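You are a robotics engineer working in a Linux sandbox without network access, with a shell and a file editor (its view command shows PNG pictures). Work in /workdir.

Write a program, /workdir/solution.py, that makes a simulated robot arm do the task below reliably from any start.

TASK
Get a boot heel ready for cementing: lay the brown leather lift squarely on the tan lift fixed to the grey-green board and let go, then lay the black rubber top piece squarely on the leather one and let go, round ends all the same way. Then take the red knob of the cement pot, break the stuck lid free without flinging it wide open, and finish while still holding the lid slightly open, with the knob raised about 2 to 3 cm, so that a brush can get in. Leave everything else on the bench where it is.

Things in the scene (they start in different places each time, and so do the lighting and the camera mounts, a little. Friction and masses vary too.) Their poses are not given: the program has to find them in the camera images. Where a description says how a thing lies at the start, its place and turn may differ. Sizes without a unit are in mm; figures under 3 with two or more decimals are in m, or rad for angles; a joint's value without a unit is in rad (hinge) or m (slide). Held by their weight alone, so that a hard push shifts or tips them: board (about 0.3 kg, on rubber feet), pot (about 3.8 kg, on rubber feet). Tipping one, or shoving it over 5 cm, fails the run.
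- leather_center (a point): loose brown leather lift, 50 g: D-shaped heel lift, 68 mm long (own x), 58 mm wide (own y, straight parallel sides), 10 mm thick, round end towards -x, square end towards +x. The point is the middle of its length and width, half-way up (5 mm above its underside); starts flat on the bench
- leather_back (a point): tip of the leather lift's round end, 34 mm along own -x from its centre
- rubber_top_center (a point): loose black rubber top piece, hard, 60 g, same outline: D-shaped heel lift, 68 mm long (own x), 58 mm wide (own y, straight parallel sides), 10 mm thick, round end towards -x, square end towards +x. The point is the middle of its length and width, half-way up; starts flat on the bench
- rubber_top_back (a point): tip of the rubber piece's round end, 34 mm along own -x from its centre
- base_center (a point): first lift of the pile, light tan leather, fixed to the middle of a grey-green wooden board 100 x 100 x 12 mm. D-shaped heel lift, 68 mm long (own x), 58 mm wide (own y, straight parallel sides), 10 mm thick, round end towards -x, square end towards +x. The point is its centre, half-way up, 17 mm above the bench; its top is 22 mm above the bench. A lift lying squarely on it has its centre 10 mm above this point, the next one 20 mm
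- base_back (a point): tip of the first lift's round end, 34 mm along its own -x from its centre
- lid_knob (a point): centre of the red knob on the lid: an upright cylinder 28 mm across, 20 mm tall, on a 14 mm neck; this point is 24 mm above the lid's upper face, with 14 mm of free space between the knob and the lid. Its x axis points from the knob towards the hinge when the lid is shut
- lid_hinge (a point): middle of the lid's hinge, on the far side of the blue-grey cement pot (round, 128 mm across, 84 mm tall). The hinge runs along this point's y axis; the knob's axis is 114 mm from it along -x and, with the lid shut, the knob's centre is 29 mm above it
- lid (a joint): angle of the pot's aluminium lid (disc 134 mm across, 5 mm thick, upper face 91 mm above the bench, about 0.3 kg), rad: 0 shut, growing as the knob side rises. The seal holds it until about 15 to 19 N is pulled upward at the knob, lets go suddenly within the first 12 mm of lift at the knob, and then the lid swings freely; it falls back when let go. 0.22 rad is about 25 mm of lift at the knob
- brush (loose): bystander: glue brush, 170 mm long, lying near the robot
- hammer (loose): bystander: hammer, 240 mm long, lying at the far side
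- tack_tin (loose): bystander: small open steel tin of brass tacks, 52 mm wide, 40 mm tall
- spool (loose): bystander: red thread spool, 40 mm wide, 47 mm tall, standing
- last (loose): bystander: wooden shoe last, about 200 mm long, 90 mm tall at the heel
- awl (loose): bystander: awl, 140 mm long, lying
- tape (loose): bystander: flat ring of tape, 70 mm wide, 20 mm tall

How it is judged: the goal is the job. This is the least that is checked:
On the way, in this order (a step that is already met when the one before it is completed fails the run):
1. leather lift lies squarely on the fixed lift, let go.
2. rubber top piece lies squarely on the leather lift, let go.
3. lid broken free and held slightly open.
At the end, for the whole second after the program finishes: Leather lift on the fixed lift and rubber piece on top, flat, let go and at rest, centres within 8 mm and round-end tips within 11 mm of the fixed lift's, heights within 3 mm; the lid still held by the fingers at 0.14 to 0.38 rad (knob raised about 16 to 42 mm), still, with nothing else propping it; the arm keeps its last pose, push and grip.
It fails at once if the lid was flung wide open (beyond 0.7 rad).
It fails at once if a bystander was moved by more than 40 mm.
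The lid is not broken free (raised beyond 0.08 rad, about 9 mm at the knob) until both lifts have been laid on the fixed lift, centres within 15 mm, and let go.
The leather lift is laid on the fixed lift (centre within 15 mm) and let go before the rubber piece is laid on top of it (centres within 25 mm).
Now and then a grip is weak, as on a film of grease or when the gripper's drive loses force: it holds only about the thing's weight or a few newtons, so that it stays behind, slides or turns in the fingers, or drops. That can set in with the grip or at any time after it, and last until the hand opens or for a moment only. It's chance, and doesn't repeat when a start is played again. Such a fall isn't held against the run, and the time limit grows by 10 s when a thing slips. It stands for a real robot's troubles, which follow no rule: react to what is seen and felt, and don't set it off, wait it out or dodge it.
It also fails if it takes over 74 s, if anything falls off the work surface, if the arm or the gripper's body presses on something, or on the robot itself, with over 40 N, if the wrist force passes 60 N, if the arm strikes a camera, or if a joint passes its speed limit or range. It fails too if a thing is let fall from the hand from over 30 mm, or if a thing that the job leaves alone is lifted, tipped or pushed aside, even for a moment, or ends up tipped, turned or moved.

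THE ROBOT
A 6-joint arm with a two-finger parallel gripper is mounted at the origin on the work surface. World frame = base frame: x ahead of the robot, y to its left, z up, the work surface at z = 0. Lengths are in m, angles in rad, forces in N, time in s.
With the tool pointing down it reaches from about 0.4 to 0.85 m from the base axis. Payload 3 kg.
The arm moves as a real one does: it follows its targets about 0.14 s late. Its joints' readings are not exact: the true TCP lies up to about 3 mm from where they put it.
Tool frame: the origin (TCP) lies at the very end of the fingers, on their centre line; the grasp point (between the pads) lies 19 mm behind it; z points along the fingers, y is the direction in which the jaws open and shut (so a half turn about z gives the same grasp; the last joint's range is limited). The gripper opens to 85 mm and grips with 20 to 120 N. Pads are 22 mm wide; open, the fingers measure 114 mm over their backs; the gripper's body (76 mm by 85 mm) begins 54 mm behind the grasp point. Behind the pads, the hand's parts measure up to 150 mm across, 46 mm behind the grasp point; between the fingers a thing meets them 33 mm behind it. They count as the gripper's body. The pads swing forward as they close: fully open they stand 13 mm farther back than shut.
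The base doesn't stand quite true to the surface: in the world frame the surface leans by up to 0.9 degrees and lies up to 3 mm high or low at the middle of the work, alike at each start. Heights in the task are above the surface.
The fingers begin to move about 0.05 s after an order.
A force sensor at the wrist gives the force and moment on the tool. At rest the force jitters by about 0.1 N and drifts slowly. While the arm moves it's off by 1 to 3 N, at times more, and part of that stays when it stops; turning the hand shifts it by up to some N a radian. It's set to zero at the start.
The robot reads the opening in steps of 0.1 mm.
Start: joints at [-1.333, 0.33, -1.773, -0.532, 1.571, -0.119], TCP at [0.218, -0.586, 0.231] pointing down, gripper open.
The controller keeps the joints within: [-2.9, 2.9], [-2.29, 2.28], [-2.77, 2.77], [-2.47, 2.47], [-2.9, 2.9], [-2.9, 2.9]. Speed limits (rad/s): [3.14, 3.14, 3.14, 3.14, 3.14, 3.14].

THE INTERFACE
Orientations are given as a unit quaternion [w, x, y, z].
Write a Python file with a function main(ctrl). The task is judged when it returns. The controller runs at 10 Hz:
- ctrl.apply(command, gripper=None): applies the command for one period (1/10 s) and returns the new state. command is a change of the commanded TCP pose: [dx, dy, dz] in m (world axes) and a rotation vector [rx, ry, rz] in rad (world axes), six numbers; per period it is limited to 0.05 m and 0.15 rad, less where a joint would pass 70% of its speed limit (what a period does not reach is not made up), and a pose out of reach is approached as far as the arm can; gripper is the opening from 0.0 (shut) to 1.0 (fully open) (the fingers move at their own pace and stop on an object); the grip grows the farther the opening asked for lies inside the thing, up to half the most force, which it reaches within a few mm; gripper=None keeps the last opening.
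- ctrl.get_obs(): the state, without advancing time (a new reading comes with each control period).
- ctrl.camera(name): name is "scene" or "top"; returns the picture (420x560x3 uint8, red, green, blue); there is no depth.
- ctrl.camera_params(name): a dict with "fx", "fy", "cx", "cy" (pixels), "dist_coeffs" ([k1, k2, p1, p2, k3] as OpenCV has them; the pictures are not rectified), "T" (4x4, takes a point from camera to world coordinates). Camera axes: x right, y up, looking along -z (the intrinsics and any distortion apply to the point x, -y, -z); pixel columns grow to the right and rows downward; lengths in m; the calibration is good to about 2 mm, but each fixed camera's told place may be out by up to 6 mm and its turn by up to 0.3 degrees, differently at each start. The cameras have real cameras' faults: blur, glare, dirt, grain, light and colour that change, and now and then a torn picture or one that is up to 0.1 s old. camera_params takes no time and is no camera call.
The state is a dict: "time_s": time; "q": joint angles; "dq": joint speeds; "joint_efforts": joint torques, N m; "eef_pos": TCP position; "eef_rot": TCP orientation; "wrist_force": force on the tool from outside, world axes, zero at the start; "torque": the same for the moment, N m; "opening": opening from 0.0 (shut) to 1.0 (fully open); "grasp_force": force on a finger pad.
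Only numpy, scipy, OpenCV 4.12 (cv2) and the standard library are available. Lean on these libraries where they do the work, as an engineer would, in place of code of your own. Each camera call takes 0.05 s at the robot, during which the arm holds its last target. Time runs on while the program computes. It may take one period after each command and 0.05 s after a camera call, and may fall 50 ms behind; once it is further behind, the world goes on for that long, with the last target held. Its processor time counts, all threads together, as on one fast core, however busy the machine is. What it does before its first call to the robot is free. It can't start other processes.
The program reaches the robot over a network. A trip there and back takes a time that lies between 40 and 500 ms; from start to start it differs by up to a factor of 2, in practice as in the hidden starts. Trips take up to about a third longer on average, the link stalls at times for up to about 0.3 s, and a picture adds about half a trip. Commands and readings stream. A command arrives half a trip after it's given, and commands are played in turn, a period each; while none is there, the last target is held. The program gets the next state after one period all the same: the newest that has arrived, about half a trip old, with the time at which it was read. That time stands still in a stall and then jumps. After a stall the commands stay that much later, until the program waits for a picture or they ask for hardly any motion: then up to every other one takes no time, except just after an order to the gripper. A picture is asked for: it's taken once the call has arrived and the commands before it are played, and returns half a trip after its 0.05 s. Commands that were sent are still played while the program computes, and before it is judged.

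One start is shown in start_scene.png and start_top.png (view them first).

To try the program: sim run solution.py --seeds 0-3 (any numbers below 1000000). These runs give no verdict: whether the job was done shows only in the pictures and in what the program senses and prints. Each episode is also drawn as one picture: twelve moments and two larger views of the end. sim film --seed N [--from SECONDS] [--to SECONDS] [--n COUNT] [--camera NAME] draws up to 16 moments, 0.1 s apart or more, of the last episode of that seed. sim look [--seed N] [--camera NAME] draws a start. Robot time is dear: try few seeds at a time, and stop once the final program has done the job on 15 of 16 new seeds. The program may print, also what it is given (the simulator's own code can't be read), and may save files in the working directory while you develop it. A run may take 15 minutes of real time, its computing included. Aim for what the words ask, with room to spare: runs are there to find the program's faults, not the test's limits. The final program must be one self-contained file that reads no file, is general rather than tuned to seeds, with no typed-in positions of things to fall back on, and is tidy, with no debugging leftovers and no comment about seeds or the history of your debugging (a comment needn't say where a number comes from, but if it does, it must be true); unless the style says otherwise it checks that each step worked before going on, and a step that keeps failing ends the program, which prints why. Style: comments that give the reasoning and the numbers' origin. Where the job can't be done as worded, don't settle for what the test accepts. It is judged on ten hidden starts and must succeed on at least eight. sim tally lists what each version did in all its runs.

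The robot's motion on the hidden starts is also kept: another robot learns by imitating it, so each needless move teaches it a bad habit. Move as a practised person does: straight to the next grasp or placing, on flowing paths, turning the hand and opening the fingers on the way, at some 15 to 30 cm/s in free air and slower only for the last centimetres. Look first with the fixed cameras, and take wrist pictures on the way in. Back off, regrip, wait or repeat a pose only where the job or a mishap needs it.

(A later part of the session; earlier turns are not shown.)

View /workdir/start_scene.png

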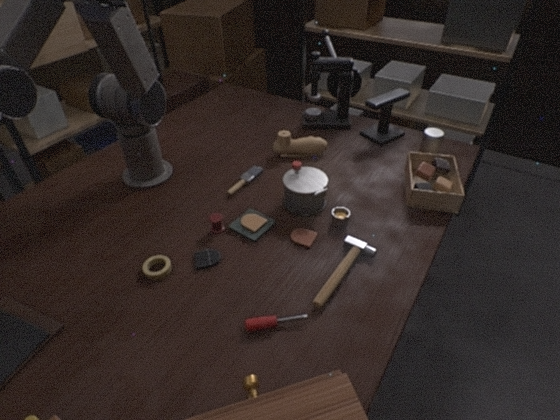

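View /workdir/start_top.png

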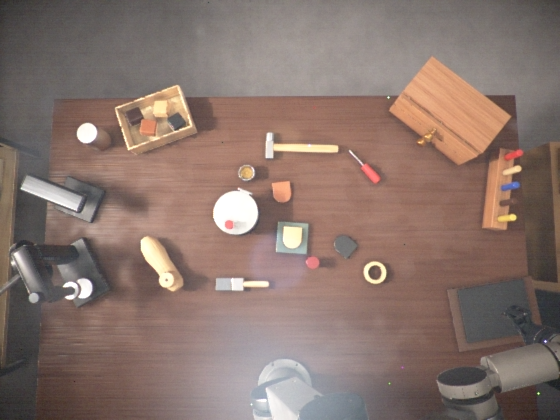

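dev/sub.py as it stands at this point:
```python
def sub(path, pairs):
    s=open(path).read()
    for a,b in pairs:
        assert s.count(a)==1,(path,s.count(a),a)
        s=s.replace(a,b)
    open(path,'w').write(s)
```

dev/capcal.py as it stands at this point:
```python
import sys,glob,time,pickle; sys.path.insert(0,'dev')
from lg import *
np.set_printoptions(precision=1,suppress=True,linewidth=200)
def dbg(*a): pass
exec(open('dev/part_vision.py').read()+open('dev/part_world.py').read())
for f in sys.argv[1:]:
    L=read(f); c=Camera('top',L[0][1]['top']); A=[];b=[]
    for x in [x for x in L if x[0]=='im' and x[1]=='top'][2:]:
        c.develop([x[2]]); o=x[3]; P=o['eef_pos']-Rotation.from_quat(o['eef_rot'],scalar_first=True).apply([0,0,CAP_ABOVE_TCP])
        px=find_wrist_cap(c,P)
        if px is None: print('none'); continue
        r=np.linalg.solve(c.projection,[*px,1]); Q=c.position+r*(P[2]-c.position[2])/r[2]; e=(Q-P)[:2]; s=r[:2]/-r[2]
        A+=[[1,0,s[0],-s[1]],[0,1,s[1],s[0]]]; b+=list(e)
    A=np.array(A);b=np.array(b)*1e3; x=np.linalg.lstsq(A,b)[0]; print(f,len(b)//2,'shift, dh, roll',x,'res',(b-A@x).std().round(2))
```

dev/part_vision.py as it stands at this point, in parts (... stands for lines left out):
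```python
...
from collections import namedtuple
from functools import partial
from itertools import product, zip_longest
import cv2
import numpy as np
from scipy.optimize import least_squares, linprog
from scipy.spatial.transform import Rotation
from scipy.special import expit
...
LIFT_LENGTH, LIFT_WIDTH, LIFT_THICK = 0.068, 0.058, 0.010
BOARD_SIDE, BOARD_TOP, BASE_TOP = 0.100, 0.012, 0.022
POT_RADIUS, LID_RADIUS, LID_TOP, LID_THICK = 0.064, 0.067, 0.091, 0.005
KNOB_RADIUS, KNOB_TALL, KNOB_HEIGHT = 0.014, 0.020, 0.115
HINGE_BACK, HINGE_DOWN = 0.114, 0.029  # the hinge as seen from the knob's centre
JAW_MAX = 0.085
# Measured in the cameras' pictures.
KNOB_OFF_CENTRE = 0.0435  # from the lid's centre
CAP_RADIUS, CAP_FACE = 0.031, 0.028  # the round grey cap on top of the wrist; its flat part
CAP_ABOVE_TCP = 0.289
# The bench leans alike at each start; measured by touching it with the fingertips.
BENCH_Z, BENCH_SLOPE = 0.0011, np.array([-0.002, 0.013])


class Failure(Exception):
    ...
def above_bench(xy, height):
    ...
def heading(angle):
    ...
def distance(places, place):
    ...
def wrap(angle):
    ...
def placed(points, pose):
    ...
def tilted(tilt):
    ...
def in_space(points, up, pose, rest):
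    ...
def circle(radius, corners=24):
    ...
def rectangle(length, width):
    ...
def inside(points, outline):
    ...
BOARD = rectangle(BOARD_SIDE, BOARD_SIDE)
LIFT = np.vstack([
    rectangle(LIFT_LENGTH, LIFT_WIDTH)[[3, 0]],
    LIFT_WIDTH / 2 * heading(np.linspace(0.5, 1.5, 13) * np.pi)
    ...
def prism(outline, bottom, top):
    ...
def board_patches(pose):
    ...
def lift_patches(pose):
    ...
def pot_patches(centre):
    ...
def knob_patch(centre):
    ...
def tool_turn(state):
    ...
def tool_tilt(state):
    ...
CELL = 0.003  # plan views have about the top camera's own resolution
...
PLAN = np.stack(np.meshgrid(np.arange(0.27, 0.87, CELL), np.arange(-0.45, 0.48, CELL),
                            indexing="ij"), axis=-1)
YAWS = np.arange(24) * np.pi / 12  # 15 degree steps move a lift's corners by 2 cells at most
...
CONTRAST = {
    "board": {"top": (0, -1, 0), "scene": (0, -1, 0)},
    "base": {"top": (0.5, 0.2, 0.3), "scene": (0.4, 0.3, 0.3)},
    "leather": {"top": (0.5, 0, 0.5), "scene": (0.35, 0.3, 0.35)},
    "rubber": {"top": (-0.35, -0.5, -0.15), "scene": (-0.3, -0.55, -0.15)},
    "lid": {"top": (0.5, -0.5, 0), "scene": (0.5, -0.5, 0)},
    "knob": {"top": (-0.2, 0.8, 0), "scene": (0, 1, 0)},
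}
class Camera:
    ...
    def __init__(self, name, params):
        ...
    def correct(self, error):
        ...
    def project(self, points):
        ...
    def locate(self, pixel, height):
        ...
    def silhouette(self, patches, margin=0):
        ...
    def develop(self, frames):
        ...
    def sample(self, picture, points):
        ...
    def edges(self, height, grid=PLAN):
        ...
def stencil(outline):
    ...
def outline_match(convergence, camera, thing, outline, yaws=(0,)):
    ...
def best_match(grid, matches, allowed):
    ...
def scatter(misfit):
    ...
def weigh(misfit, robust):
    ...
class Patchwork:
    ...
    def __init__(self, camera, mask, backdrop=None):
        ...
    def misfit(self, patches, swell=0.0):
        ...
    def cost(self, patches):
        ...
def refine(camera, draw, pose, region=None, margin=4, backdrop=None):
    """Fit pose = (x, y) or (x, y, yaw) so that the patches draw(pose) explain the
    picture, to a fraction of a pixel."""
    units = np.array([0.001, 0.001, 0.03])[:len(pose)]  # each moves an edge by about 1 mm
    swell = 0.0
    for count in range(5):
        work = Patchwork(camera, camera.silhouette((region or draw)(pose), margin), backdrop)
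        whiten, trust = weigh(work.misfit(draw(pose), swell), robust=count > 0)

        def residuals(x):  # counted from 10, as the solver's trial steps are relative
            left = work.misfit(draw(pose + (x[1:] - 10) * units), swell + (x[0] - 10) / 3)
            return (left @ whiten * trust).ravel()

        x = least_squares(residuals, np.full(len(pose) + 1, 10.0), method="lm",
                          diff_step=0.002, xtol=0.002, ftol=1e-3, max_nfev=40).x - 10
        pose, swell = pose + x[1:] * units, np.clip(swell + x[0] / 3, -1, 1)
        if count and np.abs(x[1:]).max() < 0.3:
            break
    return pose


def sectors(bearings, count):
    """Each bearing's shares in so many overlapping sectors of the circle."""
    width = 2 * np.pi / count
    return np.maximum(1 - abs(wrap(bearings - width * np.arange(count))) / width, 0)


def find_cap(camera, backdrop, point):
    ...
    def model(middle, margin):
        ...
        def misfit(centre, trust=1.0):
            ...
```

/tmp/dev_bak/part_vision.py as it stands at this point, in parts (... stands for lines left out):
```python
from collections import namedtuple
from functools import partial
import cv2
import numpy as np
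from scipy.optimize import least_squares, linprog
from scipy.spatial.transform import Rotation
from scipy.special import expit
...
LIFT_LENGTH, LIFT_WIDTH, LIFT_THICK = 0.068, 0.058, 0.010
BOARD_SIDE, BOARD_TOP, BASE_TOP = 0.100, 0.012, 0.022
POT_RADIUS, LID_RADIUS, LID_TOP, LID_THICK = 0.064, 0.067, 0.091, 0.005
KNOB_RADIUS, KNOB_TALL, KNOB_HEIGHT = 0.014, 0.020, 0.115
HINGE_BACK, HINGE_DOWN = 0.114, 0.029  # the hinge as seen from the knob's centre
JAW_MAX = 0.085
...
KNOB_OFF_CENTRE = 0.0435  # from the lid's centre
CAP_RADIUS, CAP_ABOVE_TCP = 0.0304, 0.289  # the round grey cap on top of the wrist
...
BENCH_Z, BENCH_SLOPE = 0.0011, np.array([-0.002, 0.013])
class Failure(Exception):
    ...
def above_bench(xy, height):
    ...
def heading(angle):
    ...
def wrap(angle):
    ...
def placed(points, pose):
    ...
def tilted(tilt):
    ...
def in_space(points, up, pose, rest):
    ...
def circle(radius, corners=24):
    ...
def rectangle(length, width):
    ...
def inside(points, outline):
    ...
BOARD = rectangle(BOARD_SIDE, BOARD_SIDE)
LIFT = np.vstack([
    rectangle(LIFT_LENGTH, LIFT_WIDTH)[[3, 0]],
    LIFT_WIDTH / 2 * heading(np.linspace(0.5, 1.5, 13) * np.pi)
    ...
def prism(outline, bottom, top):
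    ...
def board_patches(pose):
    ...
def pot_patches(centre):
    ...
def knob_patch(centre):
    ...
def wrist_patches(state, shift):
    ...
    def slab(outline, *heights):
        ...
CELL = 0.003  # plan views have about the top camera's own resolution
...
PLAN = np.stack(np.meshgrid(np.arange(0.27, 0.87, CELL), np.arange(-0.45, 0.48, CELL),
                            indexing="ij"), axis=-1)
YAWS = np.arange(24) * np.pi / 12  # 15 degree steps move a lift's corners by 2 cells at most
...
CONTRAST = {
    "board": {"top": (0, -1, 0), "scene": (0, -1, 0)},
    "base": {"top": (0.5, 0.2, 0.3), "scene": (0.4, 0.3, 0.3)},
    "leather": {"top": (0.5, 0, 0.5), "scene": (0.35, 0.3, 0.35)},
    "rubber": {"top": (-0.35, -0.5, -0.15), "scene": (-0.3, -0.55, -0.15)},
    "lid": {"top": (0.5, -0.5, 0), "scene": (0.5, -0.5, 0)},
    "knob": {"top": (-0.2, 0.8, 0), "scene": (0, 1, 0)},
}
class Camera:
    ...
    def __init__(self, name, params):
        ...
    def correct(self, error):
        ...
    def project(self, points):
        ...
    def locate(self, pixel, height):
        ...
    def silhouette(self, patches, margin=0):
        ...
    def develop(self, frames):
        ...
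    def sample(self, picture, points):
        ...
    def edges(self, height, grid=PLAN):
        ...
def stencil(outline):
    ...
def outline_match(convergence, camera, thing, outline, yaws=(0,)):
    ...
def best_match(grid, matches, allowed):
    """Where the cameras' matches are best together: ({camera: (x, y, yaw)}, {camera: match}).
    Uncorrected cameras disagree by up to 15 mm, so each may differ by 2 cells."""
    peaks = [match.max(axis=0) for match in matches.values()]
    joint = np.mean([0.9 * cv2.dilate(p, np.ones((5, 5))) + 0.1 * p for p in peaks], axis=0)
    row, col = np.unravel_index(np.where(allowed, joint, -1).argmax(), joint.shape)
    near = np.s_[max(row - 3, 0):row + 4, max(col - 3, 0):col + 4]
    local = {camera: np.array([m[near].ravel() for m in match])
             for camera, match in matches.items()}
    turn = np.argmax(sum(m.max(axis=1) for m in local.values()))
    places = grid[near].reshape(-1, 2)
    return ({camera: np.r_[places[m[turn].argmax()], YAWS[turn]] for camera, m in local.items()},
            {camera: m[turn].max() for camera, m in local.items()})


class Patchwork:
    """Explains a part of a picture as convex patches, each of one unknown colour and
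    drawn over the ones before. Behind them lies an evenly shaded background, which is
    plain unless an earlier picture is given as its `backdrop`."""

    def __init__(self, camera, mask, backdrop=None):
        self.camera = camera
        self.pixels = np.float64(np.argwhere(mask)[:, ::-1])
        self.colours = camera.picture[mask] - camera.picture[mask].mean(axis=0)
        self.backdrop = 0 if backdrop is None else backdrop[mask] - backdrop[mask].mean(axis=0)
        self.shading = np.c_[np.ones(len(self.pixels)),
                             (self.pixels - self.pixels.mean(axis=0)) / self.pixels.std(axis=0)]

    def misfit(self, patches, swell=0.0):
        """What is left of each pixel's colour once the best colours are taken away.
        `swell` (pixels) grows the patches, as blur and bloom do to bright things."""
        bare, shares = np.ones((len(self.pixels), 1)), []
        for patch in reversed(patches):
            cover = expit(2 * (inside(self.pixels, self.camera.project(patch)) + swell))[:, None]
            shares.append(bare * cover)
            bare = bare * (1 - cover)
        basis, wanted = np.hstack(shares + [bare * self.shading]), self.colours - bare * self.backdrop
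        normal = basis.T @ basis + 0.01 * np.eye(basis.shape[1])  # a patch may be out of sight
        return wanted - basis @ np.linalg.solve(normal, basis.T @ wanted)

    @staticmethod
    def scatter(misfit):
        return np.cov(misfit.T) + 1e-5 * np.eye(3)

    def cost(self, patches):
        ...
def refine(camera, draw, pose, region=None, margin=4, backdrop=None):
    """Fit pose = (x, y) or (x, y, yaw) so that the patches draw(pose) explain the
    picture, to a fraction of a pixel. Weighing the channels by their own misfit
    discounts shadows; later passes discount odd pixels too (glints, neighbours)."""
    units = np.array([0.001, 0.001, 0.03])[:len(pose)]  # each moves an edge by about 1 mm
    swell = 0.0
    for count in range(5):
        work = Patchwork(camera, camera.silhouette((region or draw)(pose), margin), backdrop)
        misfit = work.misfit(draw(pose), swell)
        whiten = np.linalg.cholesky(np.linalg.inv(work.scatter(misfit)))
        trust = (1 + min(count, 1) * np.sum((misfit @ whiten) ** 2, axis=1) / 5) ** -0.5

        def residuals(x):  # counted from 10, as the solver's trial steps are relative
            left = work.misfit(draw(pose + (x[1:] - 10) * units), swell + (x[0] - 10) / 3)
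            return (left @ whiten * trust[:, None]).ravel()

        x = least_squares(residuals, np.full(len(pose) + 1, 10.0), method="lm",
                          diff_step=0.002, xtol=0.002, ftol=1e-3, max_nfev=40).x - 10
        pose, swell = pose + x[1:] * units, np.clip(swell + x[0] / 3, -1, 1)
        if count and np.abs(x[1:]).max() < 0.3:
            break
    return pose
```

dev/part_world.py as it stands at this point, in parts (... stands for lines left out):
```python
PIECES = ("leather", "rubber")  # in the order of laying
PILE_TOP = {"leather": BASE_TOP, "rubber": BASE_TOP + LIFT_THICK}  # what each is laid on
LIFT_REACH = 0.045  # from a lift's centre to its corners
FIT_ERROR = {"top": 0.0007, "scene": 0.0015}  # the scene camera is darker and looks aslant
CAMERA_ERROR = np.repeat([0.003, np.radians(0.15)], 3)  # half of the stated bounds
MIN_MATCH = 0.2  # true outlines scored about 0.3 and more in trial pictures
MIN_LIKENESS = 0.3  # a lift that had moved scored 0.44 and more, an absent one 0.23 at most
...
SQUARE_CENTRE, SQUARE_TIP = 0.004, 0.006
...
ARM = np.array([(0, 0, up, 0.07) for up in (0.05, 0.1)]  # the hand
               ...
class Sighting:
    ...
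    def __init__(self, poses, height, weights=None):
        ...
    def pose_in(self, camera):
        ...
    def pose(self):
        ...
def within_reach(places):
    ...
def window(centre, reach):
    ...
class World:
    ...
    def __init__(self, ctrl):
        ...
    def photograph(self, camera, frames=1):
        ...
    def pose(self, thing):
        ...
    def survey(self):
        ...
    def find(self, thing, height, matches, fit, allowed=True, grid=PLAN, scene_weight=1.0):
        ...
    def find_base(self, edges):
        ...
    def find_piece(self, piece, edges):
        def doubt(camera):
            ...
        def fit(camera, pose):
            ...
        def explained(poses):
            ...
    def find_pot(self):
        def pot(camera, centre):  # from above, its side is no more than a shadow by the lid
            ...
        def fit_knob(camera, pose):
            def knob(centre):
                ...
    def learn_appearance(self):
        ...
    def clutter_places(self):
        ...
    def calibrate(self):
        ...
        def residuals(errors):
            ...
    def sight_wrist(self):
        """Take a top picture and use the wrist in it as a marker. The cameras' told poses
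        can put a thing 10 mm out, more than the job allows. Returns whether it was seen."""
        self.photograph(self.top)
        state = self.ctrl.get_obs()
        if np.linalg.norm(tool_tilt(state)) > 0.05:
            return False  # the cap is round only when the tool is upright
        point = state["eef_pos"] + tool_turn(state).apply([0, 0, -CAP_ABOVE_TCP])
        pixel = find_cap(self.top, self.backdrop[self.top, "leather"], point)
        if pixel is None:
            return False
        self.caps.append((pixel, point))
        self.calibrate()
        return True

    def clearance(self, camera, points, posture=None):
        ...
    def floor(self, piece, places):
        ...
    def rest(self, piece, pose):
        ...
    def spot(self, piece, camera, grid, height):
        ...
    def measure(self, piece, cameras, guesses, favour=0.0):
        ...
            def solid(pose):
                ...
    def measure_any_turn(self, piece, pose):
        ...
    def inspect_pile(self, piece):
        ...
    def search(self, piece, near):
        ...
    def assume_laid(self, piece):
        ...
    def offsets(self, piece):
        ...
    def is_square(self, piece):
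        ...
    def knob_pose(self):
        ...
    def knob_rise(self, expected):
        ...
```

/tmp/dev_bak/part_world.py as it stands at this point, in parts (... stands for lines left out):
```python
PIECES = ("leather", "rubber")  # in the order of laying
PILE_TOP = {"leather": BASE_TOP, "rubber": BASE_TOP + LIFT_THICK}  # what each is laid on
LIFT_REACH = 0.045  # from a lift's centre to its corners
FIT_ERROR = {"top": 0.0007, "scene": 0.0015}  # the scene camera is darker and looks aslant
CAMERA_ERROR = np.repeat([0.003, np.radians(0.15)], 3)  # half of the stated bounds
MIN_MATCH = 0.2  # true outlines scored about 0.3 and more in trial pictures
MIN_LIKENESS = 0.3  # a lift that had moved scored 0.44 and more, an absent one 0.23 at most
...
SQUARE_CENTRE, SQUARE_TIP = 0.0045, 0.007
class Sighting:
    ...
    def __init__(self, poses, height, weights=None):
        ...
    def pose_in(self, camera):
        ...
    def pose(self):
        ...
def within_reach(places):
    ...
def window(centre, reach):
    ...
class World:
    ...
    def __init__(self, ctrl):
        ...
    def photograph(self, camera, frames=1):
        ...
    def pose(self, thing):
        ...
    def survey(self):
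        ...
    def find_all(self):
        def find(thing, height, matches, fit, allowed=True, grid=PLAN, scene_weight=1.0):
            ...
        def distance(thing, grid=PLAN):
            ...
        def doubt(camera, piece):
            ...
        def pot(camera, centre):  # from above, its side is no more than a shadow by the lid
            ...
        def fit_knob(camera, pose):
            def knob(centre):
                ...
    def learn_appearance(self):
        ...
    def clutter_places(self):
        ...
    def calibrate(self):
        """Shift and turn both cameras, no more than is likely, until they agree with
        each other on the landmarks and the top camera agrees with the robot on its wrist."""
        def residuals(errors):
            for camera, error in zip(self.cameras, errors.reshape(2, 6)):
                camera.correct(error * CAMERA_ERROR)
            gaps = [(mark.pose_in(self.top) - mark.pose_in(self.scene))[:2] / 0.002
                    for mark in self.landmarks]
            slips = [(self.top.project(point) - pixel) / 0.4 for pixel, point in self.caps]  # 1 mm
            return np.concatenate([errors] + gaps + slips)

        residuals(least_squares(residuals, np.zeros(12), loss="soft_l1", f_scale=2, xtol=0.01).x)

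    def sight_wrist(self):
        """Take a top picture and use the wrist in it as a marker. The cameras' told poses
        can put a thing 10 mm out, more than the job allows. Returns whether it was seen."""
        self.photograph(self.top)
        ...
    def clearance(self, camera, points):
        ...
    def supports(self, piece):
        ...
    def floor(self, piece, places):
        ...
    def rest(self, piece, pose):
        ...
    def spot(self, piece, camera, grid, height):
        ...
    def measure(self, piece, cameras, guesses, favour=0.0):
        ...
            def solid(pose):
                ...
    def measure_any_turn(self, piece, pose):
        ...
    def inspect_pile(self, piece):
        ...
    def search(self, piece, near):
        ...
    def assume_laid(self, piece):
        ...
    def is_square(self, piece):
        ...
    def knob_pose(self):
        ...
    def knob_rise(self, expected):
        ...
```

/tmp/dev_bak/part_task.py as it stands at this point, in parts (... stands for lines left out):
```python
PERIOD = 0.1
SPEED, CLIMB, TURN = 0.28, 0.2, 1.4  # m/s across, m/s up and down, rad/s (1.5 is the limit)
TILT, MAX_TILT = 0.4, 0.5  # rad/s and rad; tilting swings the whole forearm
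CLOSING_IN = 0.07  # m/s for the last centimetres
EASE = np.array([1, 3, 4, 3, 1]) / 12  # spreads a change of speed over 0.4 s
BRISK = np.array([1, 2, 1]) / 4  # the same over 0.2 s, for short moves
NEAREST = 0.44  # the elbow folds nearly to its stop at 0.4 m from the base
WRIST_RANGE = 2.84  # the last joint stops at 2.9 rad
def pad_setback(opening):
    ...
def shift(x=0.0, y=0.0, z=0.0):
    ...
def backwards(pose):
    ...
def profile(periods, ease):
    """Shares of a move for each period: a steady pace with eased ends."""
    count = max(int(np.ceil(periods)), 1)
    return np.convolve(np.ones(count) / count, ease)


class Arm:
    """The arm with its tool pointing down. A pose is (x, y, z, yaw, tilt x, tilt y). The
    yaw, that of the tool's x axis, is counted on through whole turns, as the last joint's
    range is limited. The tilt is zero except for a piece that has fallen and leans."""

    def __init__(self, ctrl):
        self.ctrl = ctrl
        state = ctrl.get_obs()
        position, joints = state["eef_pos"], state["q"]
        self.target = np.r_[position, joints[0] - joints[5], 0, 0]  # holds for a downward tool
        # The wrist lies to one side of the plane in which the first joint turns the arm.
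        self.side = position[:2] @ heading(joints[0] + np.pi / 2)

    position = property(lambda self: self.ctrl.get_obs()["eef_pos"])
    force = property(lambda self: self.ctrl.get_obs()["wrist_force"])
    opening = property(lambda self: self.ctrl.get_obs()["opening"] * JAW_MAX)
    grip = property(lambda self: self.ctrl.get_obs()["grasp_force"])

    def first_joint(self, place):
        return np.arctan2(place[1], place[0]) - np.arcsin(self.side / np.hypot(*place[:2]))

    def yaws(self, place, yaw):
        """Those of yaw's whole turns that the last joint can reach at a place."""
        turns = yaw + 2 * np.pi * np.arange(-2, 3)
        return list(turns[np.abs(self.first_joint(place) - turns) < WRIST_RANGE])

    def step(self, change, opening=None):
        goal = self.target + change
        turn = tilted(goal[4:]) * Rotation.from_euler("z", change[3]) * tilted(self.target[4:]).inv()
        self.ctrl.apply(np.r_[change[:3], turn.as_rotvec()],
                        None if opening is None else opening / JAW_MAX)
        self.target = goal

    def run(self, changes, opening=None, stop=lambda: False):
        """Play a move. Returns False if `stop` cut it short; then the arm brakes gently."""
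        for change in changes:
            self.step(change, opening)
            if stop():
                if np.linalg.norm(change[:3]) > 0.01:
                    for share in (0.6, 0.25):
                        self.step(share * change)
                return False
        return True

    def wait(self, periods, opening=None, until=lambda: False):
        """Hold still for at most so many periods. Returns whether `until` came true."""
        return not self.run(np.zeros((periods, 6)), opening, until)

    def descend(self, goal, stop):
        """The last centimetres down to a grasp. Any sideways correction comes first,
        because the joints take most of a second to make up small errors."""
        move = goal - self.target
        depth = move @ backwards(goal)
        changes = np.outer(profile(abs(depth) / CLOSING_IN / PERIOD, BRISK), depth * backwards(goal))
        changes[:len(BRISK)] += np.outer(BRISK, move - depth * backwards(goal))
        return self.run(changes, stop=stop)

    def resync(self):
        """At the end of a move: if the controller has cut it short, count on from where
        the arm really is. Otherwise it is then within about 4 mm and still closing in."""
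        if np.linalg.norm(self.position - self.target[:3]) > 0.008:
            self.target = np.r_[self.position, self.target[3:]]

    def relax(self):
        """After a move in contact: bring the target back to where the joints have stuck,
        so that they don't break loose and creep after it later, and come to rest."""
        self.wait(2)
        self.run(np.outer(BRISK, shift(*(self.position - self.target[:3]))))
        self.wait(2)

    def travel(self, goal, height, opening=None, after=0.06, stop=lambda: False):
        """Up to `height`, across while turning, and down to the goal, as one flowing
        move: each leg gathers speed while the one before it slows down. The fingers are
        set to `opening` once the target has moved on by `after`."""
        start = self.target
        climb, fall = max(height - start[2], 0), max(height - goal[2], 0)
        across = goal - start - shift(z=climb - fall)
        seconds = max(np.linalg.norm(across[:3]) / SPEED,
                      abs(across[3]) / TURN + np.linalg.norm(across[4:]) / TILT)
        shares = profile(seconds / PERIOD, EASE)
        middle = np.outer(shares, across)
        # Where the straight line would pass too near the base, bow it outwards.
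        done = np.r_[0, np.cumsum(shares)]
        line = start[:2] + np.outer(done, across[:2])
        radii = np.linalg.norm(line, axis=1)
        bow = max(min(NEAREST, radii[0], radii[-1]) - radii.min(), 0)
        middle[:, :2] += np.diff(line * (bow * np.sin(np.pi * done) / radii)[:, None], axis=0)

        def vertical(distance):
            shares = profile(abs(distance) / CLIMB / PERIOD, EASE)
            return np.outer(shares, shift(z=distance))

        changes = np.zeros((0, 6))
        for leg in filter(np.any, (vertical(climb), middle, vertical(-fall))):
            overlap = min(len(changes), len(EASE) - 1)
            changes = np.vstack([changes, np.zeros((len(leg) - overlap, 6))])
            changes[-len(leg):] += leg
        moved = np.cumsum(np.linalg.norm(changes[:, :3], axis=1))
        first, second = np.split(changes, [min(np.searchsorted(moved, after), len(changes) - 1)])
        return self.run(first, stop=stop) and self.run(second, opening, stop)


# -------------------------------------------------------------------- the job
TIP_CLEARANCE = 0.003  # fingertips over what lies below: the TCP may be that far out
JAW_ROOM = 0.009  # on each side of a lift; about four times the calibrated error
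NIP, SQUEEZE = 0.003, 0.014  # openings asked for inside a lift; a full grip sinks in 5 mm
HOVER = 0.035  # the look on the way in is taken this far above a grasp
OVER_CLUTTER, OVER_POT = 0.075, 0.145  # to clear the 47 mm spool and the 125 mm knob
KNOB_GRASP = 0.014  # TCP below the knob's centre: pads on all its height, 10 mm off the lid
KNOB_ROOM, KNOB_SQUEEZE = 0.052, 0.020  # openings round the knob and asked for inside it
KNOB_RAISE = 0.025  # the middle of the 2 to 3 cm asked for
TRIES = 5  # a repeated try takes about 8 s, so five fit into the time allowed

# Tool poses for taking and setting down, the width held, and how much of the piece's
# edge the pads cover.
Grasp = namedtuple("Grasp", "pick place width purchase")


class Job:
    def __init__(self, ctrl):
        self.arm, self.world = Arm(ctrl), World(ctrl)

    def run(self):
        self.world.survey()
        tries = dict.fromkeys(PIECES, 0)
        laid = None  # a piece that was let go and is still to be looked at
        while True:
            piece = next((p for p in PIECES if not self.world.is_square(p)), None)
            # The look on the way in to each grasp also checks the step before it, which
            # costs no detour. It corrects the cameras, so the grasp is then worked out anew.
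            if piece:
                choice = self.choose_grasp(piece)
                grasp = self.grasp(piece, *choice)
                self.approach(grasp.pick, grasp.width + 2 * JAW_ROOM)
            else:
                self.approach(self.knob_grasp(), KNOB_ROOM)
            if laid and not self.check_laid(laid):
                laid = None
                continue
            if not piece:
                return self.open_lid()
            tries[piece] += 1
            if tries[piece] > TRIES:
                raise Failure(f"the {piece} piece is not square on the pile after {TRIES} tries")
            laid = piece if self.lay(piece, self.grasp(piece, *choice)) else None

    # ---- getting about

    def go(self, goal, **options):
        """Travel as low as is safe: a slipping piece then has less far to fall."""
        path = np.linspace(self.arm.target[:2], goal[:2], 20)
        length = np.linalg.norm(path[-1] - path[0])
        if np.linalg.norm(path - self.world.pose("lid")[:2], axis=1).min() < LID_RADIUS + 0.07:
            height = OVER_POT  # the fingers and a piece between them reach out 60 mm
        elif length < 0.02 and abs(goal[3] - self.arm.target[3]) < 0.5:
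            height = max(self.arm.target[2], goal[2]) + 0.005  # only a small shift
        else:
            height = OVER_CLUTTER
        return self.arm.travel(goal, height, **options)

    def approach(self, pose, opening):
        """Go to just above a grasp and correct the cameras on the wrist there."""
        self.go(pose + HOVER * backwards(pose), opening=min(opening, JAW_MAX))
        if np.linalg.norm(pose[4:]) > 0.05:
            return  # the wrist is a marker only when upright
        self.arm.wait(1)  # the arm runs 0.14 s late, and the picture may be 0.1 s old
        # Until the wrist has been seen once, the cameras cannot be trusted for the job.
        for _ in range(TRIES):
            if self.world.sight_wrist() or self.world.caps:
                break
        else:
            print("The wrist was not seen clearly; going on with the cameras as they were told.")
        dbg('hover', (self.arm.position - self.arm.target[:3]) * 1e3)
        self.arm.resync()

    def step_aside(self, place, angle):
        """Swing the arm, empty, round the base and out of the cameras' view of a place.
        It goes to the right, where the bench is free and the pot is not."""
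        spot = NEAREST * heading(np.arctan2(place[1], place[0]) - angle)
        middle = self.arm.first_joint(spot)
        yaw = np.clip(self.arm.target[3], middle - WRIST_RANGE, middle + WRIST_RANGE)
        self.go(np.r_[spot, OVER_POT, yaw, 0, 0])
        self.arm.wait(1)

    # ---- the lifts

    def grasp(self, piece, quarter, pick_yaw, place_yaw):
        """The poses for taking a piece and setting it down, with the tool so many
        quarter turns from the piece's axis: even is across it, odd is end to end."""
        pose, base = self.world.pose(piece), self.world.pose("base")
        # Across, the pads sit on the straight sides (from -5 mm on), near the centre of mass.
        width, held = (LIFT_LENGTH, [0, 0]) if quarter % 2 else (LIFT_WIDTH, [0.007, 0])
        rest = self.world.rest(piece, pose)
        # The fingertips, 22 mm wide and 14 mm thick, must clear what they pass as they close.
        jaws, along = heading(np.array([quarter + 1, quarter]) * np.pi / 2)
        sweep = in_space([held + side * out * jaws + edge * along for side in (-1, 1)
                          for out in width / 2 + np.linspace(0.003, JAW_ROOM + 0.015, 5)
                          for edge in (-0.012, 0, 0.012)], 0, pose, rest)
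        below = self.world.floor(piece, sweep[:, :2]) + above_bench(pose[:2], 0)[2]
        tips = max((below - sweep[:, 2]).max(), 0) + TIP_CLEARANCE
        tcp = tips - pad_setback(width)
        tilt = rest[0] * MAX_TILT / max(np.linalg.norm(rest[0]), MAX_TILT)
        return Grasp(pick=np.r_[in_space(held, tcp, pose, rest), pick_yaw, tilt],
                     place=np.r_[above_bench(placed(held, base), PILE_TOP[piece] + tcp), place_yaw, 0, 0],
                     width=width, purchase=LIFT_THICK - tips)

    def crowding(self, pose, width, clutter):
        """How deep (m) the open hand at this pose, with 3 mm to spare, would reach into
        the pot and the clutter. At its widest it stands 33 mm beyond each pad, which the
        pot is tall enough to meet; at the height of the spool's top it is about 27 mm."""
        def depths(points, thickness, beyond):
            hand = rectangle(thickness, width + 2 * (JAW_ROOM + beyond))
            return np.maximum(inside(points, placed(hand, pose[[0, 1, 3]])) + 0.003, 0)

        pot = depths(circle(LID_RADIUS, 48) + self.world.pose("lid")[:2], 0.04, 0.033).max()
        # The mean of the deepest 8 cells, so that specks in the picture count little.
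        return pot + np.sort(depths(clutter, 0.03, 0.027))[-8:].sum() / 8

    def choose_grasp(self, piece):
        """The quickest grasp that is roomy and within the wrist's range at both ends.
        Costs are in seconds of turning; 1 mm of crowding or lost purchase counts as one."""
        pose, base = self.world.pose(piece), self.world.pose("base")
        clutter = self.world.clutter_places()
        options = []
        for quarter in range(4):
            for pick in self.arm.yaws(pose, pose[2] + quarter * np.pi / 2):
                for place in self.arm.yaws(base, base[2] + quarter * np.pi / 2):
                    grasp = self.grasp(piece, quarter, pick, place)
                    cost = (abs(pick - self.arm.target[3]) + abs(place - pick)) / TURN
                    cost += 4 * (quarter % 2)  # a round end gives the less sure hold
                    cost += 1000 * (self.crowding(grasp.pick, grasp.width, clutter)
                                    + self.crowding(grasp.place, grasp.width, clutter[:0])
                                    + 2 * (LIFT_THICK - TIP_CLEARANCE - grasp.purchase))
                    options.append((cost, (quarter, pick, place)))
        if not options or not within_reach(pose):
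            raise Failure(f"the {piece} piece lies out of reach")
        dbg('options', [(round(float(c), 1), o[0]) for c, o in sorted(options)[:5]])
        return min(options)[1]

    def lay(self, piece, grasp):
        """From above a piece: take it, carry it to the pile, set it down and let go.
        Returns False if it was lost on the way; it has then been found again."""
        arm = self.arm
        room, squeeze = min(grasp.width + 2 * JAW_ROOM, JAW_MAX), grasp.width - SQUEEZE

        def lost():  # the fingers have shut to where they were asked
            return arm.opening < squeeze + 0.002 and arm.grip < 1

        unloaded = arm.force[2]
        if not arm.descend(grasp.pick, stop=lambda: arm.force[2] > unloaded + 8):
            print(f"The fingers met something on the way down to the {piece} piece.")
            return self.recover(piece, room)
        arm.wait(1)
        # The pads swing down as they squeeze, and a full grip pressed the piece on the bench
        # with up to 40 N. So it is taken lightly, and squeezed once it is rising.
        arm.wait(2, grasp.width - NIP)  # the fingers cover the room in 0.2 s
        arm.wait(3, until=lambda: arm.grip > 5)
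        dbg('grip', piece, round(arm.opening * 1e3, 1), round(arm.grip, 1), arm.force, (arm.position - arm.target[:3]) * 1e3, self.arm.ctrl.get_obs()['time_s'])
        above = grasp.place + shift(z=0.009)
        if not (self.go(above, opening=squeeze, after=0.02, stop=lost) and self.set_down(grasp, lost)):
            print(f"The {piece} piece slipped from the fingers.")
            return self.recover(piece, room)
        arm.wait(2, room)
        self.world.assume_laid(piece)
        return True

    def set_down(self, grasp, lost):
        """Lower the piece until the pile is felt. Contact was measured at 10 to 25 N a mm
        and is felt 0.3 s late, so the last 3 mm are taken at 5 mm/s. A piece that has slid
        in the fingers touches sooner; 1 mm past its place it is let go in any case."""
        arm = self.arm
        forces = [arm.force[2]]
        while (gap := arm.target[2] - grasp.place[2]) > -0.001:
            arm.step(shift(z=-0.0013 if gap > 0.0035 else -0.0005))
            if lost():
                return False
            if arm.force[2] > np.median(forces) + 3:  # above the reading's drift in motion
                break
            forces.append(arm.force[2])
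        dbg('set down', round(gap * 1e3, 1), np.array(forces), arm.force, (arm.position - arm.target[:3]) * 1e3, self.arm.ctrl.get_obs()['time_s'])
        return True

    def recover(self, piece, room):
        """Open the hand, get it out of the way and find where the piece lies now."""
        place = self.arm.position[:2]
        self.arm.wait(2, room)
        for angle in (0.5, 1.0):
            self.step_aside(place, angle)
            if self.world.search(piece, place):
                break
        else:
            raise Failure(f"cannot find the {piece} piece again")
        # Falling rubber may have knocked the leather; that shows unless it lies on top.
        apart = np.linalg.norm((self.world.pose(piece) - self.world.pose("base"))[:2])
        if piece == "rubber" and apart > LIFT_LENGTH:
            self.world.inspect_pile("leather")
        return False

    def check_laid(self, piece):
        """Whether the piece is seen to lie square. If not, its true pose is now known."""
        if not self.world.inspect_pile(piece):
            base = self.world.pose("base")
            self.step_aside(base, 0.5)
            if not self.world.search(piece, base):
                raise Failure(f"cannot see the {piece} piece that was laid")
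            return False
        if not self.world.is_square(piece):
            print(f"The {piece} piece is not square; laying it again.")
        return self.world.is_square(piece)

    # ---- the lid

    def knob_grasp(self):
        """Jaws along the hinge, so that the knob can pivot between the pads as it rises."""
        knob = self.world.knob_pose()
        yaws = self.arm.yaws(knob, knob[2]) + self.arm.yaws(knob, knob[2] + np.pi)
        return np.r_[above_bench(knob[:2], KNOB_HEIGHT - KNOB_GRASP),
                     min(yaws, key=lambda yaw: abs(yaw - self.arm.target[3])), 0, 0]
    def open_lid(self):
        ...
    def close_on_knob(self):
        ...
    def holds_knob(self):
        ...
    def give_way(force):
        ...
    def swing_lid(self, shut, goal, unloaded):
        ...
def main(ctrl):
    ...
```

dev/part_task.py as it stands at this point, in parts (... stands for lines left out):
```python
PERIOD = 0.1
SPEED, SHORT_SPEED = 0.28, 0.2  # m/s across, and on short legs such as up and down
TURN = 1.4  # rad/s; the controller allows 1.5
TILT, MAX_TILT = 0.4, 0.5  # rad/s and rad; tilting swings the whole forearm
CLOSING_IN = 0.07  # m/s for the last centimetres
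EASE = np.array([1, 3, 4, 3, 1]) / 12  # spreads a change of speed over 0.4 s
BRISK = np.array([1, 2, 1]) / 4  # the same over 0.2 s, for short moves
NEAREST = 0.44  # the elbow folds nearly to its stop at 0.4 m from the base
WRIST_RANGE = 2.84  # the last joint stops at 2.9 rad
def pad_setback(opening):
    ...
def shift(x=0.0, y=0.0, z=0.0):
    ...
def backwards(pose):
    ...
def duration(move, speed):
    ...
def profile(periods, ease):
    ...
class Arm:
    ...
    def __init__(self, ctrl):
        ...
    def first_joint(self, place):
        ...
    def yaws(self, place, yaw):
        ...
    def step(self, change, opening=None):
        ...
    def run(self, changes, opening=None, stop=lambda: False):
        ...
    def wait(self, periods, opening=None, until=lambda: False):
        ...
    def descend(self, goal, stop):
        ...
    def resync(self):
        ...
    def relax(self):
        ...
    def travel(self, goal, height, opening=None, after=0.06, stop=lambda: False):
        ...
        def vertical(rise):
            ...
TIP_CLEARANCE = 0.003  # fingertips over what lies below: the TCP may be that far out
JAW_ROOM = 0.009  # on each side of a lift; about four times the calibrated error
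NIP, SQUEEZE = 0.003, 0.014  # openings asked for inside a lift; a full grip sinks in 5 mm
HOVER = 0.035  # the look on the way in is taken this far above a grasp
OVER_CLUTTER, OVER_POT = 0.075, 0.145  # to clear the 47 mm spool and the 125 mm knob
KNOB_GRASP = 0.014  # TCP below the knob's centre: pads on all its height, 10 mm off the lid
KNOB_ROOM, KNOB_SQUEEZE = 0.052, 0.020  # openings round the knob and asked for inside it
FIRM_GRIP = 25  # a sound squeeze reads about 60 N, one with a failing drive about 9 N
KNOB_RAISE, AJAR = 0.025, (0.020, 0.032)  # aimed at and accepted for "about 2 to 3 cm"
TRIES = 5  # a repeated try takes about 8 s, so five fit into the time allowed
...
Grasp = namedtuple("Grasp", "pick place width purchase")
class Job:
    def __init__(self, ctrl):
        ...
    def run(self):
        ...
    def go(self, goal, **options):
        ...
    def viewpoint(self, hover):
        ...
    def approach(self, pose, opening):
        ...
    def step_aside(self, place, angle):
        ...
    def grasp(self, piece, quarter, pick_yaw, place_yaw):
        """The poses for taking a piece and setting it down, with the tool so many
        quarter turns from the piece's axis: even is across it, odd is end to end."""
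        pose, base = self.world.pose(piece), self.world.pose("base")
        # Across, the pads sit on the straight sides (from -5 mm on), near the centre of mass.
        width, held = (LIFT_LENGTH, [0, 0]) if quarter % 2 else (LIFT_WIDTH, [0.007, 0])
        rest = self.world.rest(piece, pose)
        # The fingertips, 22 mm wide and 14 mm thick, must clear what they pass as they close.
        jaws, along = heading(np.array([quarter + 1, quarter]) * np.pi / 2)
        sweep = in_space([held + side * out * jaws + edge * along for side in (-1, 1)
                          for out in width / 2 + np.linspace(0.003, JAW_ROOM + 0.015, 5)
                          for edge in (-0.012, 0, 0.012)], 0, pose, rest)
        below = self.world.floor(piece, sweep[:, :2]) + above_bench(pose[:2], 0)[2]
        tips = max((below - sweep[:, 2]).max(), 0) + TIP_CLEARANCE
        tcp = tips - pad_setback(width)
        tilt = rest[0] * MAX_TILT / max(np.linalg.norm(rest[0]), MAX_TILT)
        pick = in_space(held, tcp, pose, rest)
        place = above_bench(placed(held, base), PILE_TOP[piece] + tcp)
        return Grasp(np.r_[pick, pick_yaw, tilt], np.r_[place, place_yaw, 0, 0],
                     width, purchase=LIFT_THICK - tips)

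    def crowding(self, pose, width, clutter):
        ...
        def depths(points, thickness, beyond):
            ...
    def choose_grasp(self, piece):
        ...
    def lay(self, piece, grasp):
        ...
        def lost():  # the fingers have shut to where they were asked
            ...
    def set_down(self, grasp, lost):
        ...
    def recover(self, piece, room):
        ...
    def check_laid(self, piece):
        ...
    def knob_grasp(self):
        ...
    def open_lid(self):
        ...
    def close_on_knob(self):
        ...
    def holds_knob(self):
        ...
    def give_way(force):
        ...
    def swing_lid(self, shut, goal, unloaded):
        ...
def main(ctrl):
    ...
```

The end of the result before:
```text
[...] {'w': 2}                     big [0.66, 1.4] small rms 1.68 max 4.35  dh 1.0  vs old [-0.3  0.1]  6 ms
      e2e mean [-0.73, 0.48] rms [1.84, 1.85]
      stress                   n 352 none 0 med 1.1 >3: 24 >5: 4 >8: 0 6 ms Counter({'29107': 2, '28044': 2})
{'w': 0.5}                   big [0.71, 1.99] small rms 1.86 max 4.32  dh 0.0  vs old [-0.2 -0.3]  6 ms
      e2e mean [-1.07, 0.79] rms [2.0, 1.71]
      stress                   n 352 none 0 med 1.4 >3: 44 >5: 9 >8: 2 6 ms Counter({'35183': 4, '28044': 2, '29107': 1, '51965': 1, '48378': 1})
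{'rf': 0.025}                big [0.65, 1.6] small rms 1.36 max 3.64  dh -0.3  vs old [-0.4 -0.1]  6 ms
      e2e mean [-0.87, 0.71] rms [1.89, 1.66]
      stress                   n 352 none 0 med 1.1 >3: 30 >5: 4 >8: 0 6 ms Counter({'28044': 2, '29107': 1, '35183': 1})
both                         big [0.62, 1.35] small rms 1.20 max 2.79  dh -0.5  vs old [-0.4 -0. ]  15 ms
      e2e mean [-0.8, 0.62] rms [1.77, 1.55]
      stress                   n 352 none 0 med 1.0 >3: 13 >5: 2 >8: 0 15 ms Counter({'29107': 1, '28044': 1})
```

```bash
cd /workdir && cat > dev/t32.py <<'EOF'
import os; os.environ['LIB']='1'
exec(open('dev/t31.py').read())
for re,k,w,bl in[(.0295,3,1,.002),(.0305,3,1,.002),(.0315,3,1,.002),(.0295,2,1,.002),(.0305,2,1,.002),(.0305,1.4,1,.002),(.0305,2,2,.002),(.0305,2,1,.003),(.0305,3,2,.003)]:
    full(str((re,k,w,bl)),partial(fine,re=re,k=k,w=w,blur=bl,rf=.025))
full('both',partial(both,re=.03,k=2.5,rf=.025))
EOF
OMP_NUM_THREADS=1 python3 dev/t32.py | tail -30
```

```text
(0.0295, 3, 1, 0.002)        big [0.75, 1.11] small rms 1.12 max 2.17  dh -0.8  vs old [-0.3  0.3]  6 ms
      e2e mean [-0.75, 0.21] rms [1.77, 1.73]
      stress                   n 352 none 0 med 1.1 >3: 7 >5: 0 >8: 0 6 ms Counter()
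(0.0305, 3, 1, 0.002)        big [0.97, 1.1] small rms 1.13 max 1.65  dh -1.4  vs old [-0.4  0.4]  6 ms
      e2e mean [-0.64, -0.14] rms [1.71, 1.84]
      stress                   n 352 none 0 med 1.3 >3: 14 >5: 1 >8: 0 6 ms Counter({'24640': 1})
(0.0315, 3, 1, 0.002)        big [1.18, 1.1] small rms 1.21 max 1.75  dh -2.2  vs old [-0.7  0.5]  6 ms
      e2e mean [-0.32, -0.26] rms [1.65, 1.88]
      stress                   n 352 none 0 med 1.6 >3: 45 >5: 1 >8: 0 6 ms Counter({'24640': 1})
(0.0295, 2, 1, 0.002)        big [0.82, 1.07] small rms 1.14 max 2.06  dh -0.8  vs old [-0.3  0.3]  6 ms
      e2e mean [-0.79, 0.12] rms [1.8, 1.82]
      stress                   n 352 none 0 med 1.2 >3: 9 >5: 0 >8: 0 6 ms Counter()
(0.0305, 2, 1, 0.002)        big [1.1, 1.12] small rms 1.20 max 1.81  dh -1.1  vs old [-0.3  0.4]  6 ms
      e2e mean [-0.74, -0.16] rms [1.77, 1.97]
      stress                   n 352 none 0 med 1.4 >3: 20 >5: 1 >8: 0 6 ms Counter({'24640': 1})
(0.0305, 1.4, 1, 0.002)      big [1.29, 1.17] small rms 1.23 max 1.81  dh -0.9  vs old [-0.2  0.4]  6 ms
      e2e mean [-0.85, -0.2] rms [1.83, 2.03]
      stress                   n 352 none 0 med 1.5 >3: 23 >5: 1 >8: 0 6 ms Counter({'24640': 1})
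(0.0305, 2, 2, 0.002)        big [0.87, 1.05] small rms 1.53 max 4.28  dh -0.3  vs old [-0.4  0.5]  7 ms
      e2e mean [-0.51, -0.35] rms [1.81, 2.12]
      stress                   n 352 none 0 med 1.5 >3: 16 >5: 3 >8: 3 6 ms Counter({'24640': 3})
(0.0305, 2, 1, 0.003)        big [1.22, 1.19] small rms 1.33 max 1.94  dh -1.4  vs old [-0.4  0.8]  6 ms
      e2e mean [-0.56, -0.48] rms [1.78, 2.03]
      stress                   n 352 none 0 med 1.9 >3: 63 >5: 1 >8: 0 6 ms Counter({'24640': 1})
(0.0305, 3, 2, 0.003)        big [0.9, 1.08] small rms 1.62 max 4.39  dh -0.5  vs old [-0.6  0.8]  6 ms
      e2e mean [-0.32, -0.58] rms [1.81, 2.18]
      stress                   n 352 none 0 med 1.8 >3: 50 >5: 3 >8: 1 6 ms Counter({'24640': 3})
both                         big [0.77, 1.01] small rms 1.02 max 1.72  dh -0.7  vs old [-0.5  0.3]  16 ms
      e2e mean [-0.69, 0.2] rms [1.65, 1.58]
      stress                   n 352 none 0 med 1.0 >3: 7 >5: 0 >8: 0 15 ms Counter()
```

```bash
cd /workdir && cp dev/part_vision.py /tmp/polar_vision.py && python3 - <<'EOF'
import sys; sys.path.insert(0,'dev')
from sub import sub
s=open('dev/part_vision.py').read()
s=s[:s.index('def sectors(')]+'''def find_cap(camera, point):
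    """The pixel at the middle of the wrist's cap, expected at a world point, or None.
    The cap is a plain disc whose rim is lit on one side and dark on the other. So it is
    taken to be where edges of either sign run round a circle, with none inside it. All edges
    that stand out from the grain count alike, or a bright lift beside it would draw the fit."""
    reach = 13  # mm each way: the stated errors of the camera and the TCP, added up
    grid = np.moveaxis(np.mgrid[-52:53, -52:53], 0, -1) * 0.001
    plan = camera.sample(camera.picture, point + np.insert(grid, 2, 0, axis=-1))
    plan = cv2.GaussianBlur(plan, (0, 0), 1.8)
    slopes = np.stack([cv2.Sobel(plan, -1, 0, 1), cv2.Sobel(plan, -1, 1, 0)], axis=-1)
    slopes /= np.percentile(np.linalg.norm(slopes, axis=-1), 30, axis=(0, 1))[:, None] + 1e-3
    # Each cell's edge as a 2 x 2 tensor: the direction without its sign, and a strength up to 1.
    edges = np.einsum("...ci,...cj->...ij", slopes, slopes)
    edges /= np.einsum("...ii", edges)[..., None, None] + 27  # half way at 3 times the grain

    spokes = grid[reach:-reach, reach:-reach]
    radii = np.linalg.norm(spokes, axis=-1)[..., None, None] + 1e-9
    rim, face = np.exp(-0.5 * ((radii - CAP_RADIUS) / 0.0025) ** 2), 1.0 * (radii < CAP_FACE)
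    across = np.einsum("...i,...j->...ij", spokes, spokes) / radii ** 2
    wanted = rim / rim.sum() * across - face / face.sum() * np.eye(2)
    match = cv2.matchTemplate(*(np.float32(t.reshape(*t.shape[:2], 4)) for t in (edges, wanted)),
                              cv2.TM_CCORR)
    match = cv2.resize(match, None, fx=4, fy=4, interpolation=cv2.INTER_CUBIC)
    offset = (np.array(np.unravel_index(match.argmax(), match.shape)) + 0.5) / 4 - 0.5 - reach
    dbg('cap', offset, round(float(match.max()), 2))
    if match.max() < MIN_CAP or np.abs(offset).max() > reach - 0.5:
        return None
    return camera.project(point + [*offset / 1000, 0])
'''
open('dev/part_vision.py','w').write(s)
sub('dev/part_vision.py',[
('CAP_RADIUS, CAP_FACE = 0.031, 0.028  # the round grey cap on top of the wrist; its flat part','CAP_RADIUS, CAP_FACE = 0.0295, 0.025  # the round grey cap on top of the wrist; its plain part'),
('''def scatter(misfit):
    return np.cov(misfit.T) + 1e-5 * np.eye(3)


def weigh(misfit, robust):
    """Weights for a fit: (for the channels, for the pixels). Weighing the channels by their
    own misfit discounts shadows; a robust fit discounts odd pixels too (glints, neighbours)."""
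    whiten = np.linalg.cholesky(np.linalg.inv(scatter(misfit)))
    return whiten, (1 + robust * np.sum((misfit @ whiten) ** 2, axis=1, keepdims=True) / 5) ** -0.5
''','''def scatter(misfit):
    return np.cov(misfit.T) + 1e-5 * np.eye(3)
'''),
('''    picture, to a fraction of a pixel."""''','''    picture, to a fraction of a pixel. Weighing the channels by their own misfit
    discounts shadows; later passes discount odd pixels too (glints, neighbours)."""'''),
('''        whiten, trust = weigh(work.misfit(draw(pose), swell), robust=count > 0)
''','''        misfit = work.misfit(draw(pose), swell)
        whiten = np.linalg.cholesky(np.linalg.inv(scatter(misfit)))
        trust = (1 + min(count, 1) * np.sum((misfit @ whiten) ** 2, axis=1) / 5) ** -0.5
'''),
('@ whiten * trust).ravel()','@ whiten * trust[:, None]).ravel()'),
('MIN_CAP','0.1'),
])
sub('dev/part_world.py',[
('find_cap(self.top, self.backdrop[self.top, "leather"], point)','find_cap(self.top, point)'),
('loss="soft_l1", f_scale=2','loss="cauchy", f_scale=3'),
('''the top camera agrees with the robot on its wrist."""''','''the top camera agrees with the robot on its wrist.
        The loss lets good sightings outvote a bad one."""'''),
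])
sub('dev/part_task.py',[
('''        self.arm, self.world = Arm(ctrl), World(ctrl)
''','''        self.arm, self.world = Arm(ctrl), World(ctrl)
        self.aim = {piece: np.zeros(3) for piece in PIECES}  # added to the poses seen
'''),
('''            if laid and not self.check_laid(laid):
''','''            if laid and not self.check_laid(laid):
                if tries[laid] > 1:
                    self.correct_aim(laid)
'''),
('''        pose, base = self.world.pose(piece), self.world.pose("base")
        # Across, the pads''','''        pose, base = self.world.pose(piece), self.world.pose("base")
        # Across, the pads'''),
('''        pick = in_space(held, tcp, pose, rest)
        place = above_bench(placed(held, base), PILE_TOP[piece] + tcp)
''','''        pick = in_space(held, tcp, pose, rest) + self.aim[piece]
        place = above_bench(placed(held, base), PILE_TOP[piece] + tcp) + self.aim[piece]
'''),
('''    # ---- the lid

    def knob_grasp''','''    def correct_aim(self, piece):
        """A piece that lands a little off once more shows an error of aim rather than a
        slip. The jaws centre it on that same error each time, so aim off by as much."""
        miss = (self.world.pose(piece) - self.world.pose("base"))[:2]
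        if np.linalg.norm(miss) < JAW_ROOM:
            self.aim[piece][:2] -= miss

    # ---- the lid

    def knob_grasp'''),
('# added to the poses seen','# a shift of its grasp and its placing'),
])
EOF
cat > dev/t33.py <<'EOF'
import os; os.environ['LIB']='1'
exec(open('dev/t31.py').read())
PK=[]
dbg=lambda *a:PK.append(a[2]) if a[0]=='cap' else 0
def fn(s):
    c=find_cap(s['cam'],s['P']); return towm(s,c) if c is not None else None
e2e(score('final',fn)); print(np.sort(PK)[:8].tolist(),np.median(PK)); PK.clear(); ev('stress',fn); print(np.sort(PK)[:8].tolist())
for o in([.15,0,0],[.04,0,0],[0,.025,0]):
    PK.clear(); r=[find_cap(d['cam'],d['P']+o) for d in D]; print(o,sum(x is not None for x in r),np.sort(PK)[-12:].tolist(),np.median(PK))
# outvoting
c,w=load('log/q_48378.pkl'); ON=False; ds=[d for d in D if d['id']=='48378']; b=w.pose('base')
for bad in(0,.012):
  for n in(1,2,3):
    w.caps=[(find_cap(d['cam'],d['P'])+[0,bad*400*(i==0)],d['P']) for i,d in enumerate([ds[0],ds[1],ds[4]][:n])]; w.calibrate(); print(bad,n,(w.pose('base')-b)[:2]*1e3)
w.caps=[(ds[0]['cam'].project(ds[0]['P']+[.009,-.006,0]),ds[0]['P'])]; w.calibrate(); print('large true error',(w.pose('base')-b)[:2]*1e3,(w.top.project(w.caps[0][1])-w.caps[0][0])*2.5)
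EOF
OMP_NUM_THREADS=1 python3 dev/t33.py | tail -16
```

```text
old vs pol worst [3.5 4.2 5.  5.4 6.7] [(array([ 2. , -6.6]), array([  4.3, -11.1])), (array([0.6, 0.2]), array([0.6, 0.3])), (array([1.5, 1.3]), array([1.8, 2.2])), (array([1.5, 1.2]), array([1.3, 1.4])), (array([0.6, 6.2]), array([-0.1,  4.4])), (array([-0.3,  2.9]), array([0.1, 2.4])), (array([0.6, 3.6]), array([-0.1,  2.9]))]
Traceback (most recent call last):
  File "/workdir/dev/t33.py", line 7, in <module>
    e2e(score('final',fn)); print(np.sort(PK)[:8].tolist(),np.median(PK)); PK.clear(); ev('stress',fn); print(np.sort(PK)[:8].tolist())
        ~~~~~^^^^^^^^^^^^
  File "<string>", line 13, in score
ValueError: setting an array element with a sequence. The requested array has an inhomogeneous shape after 1 dimensions. The detected shape was (163,) + inhomogeneous part.
```

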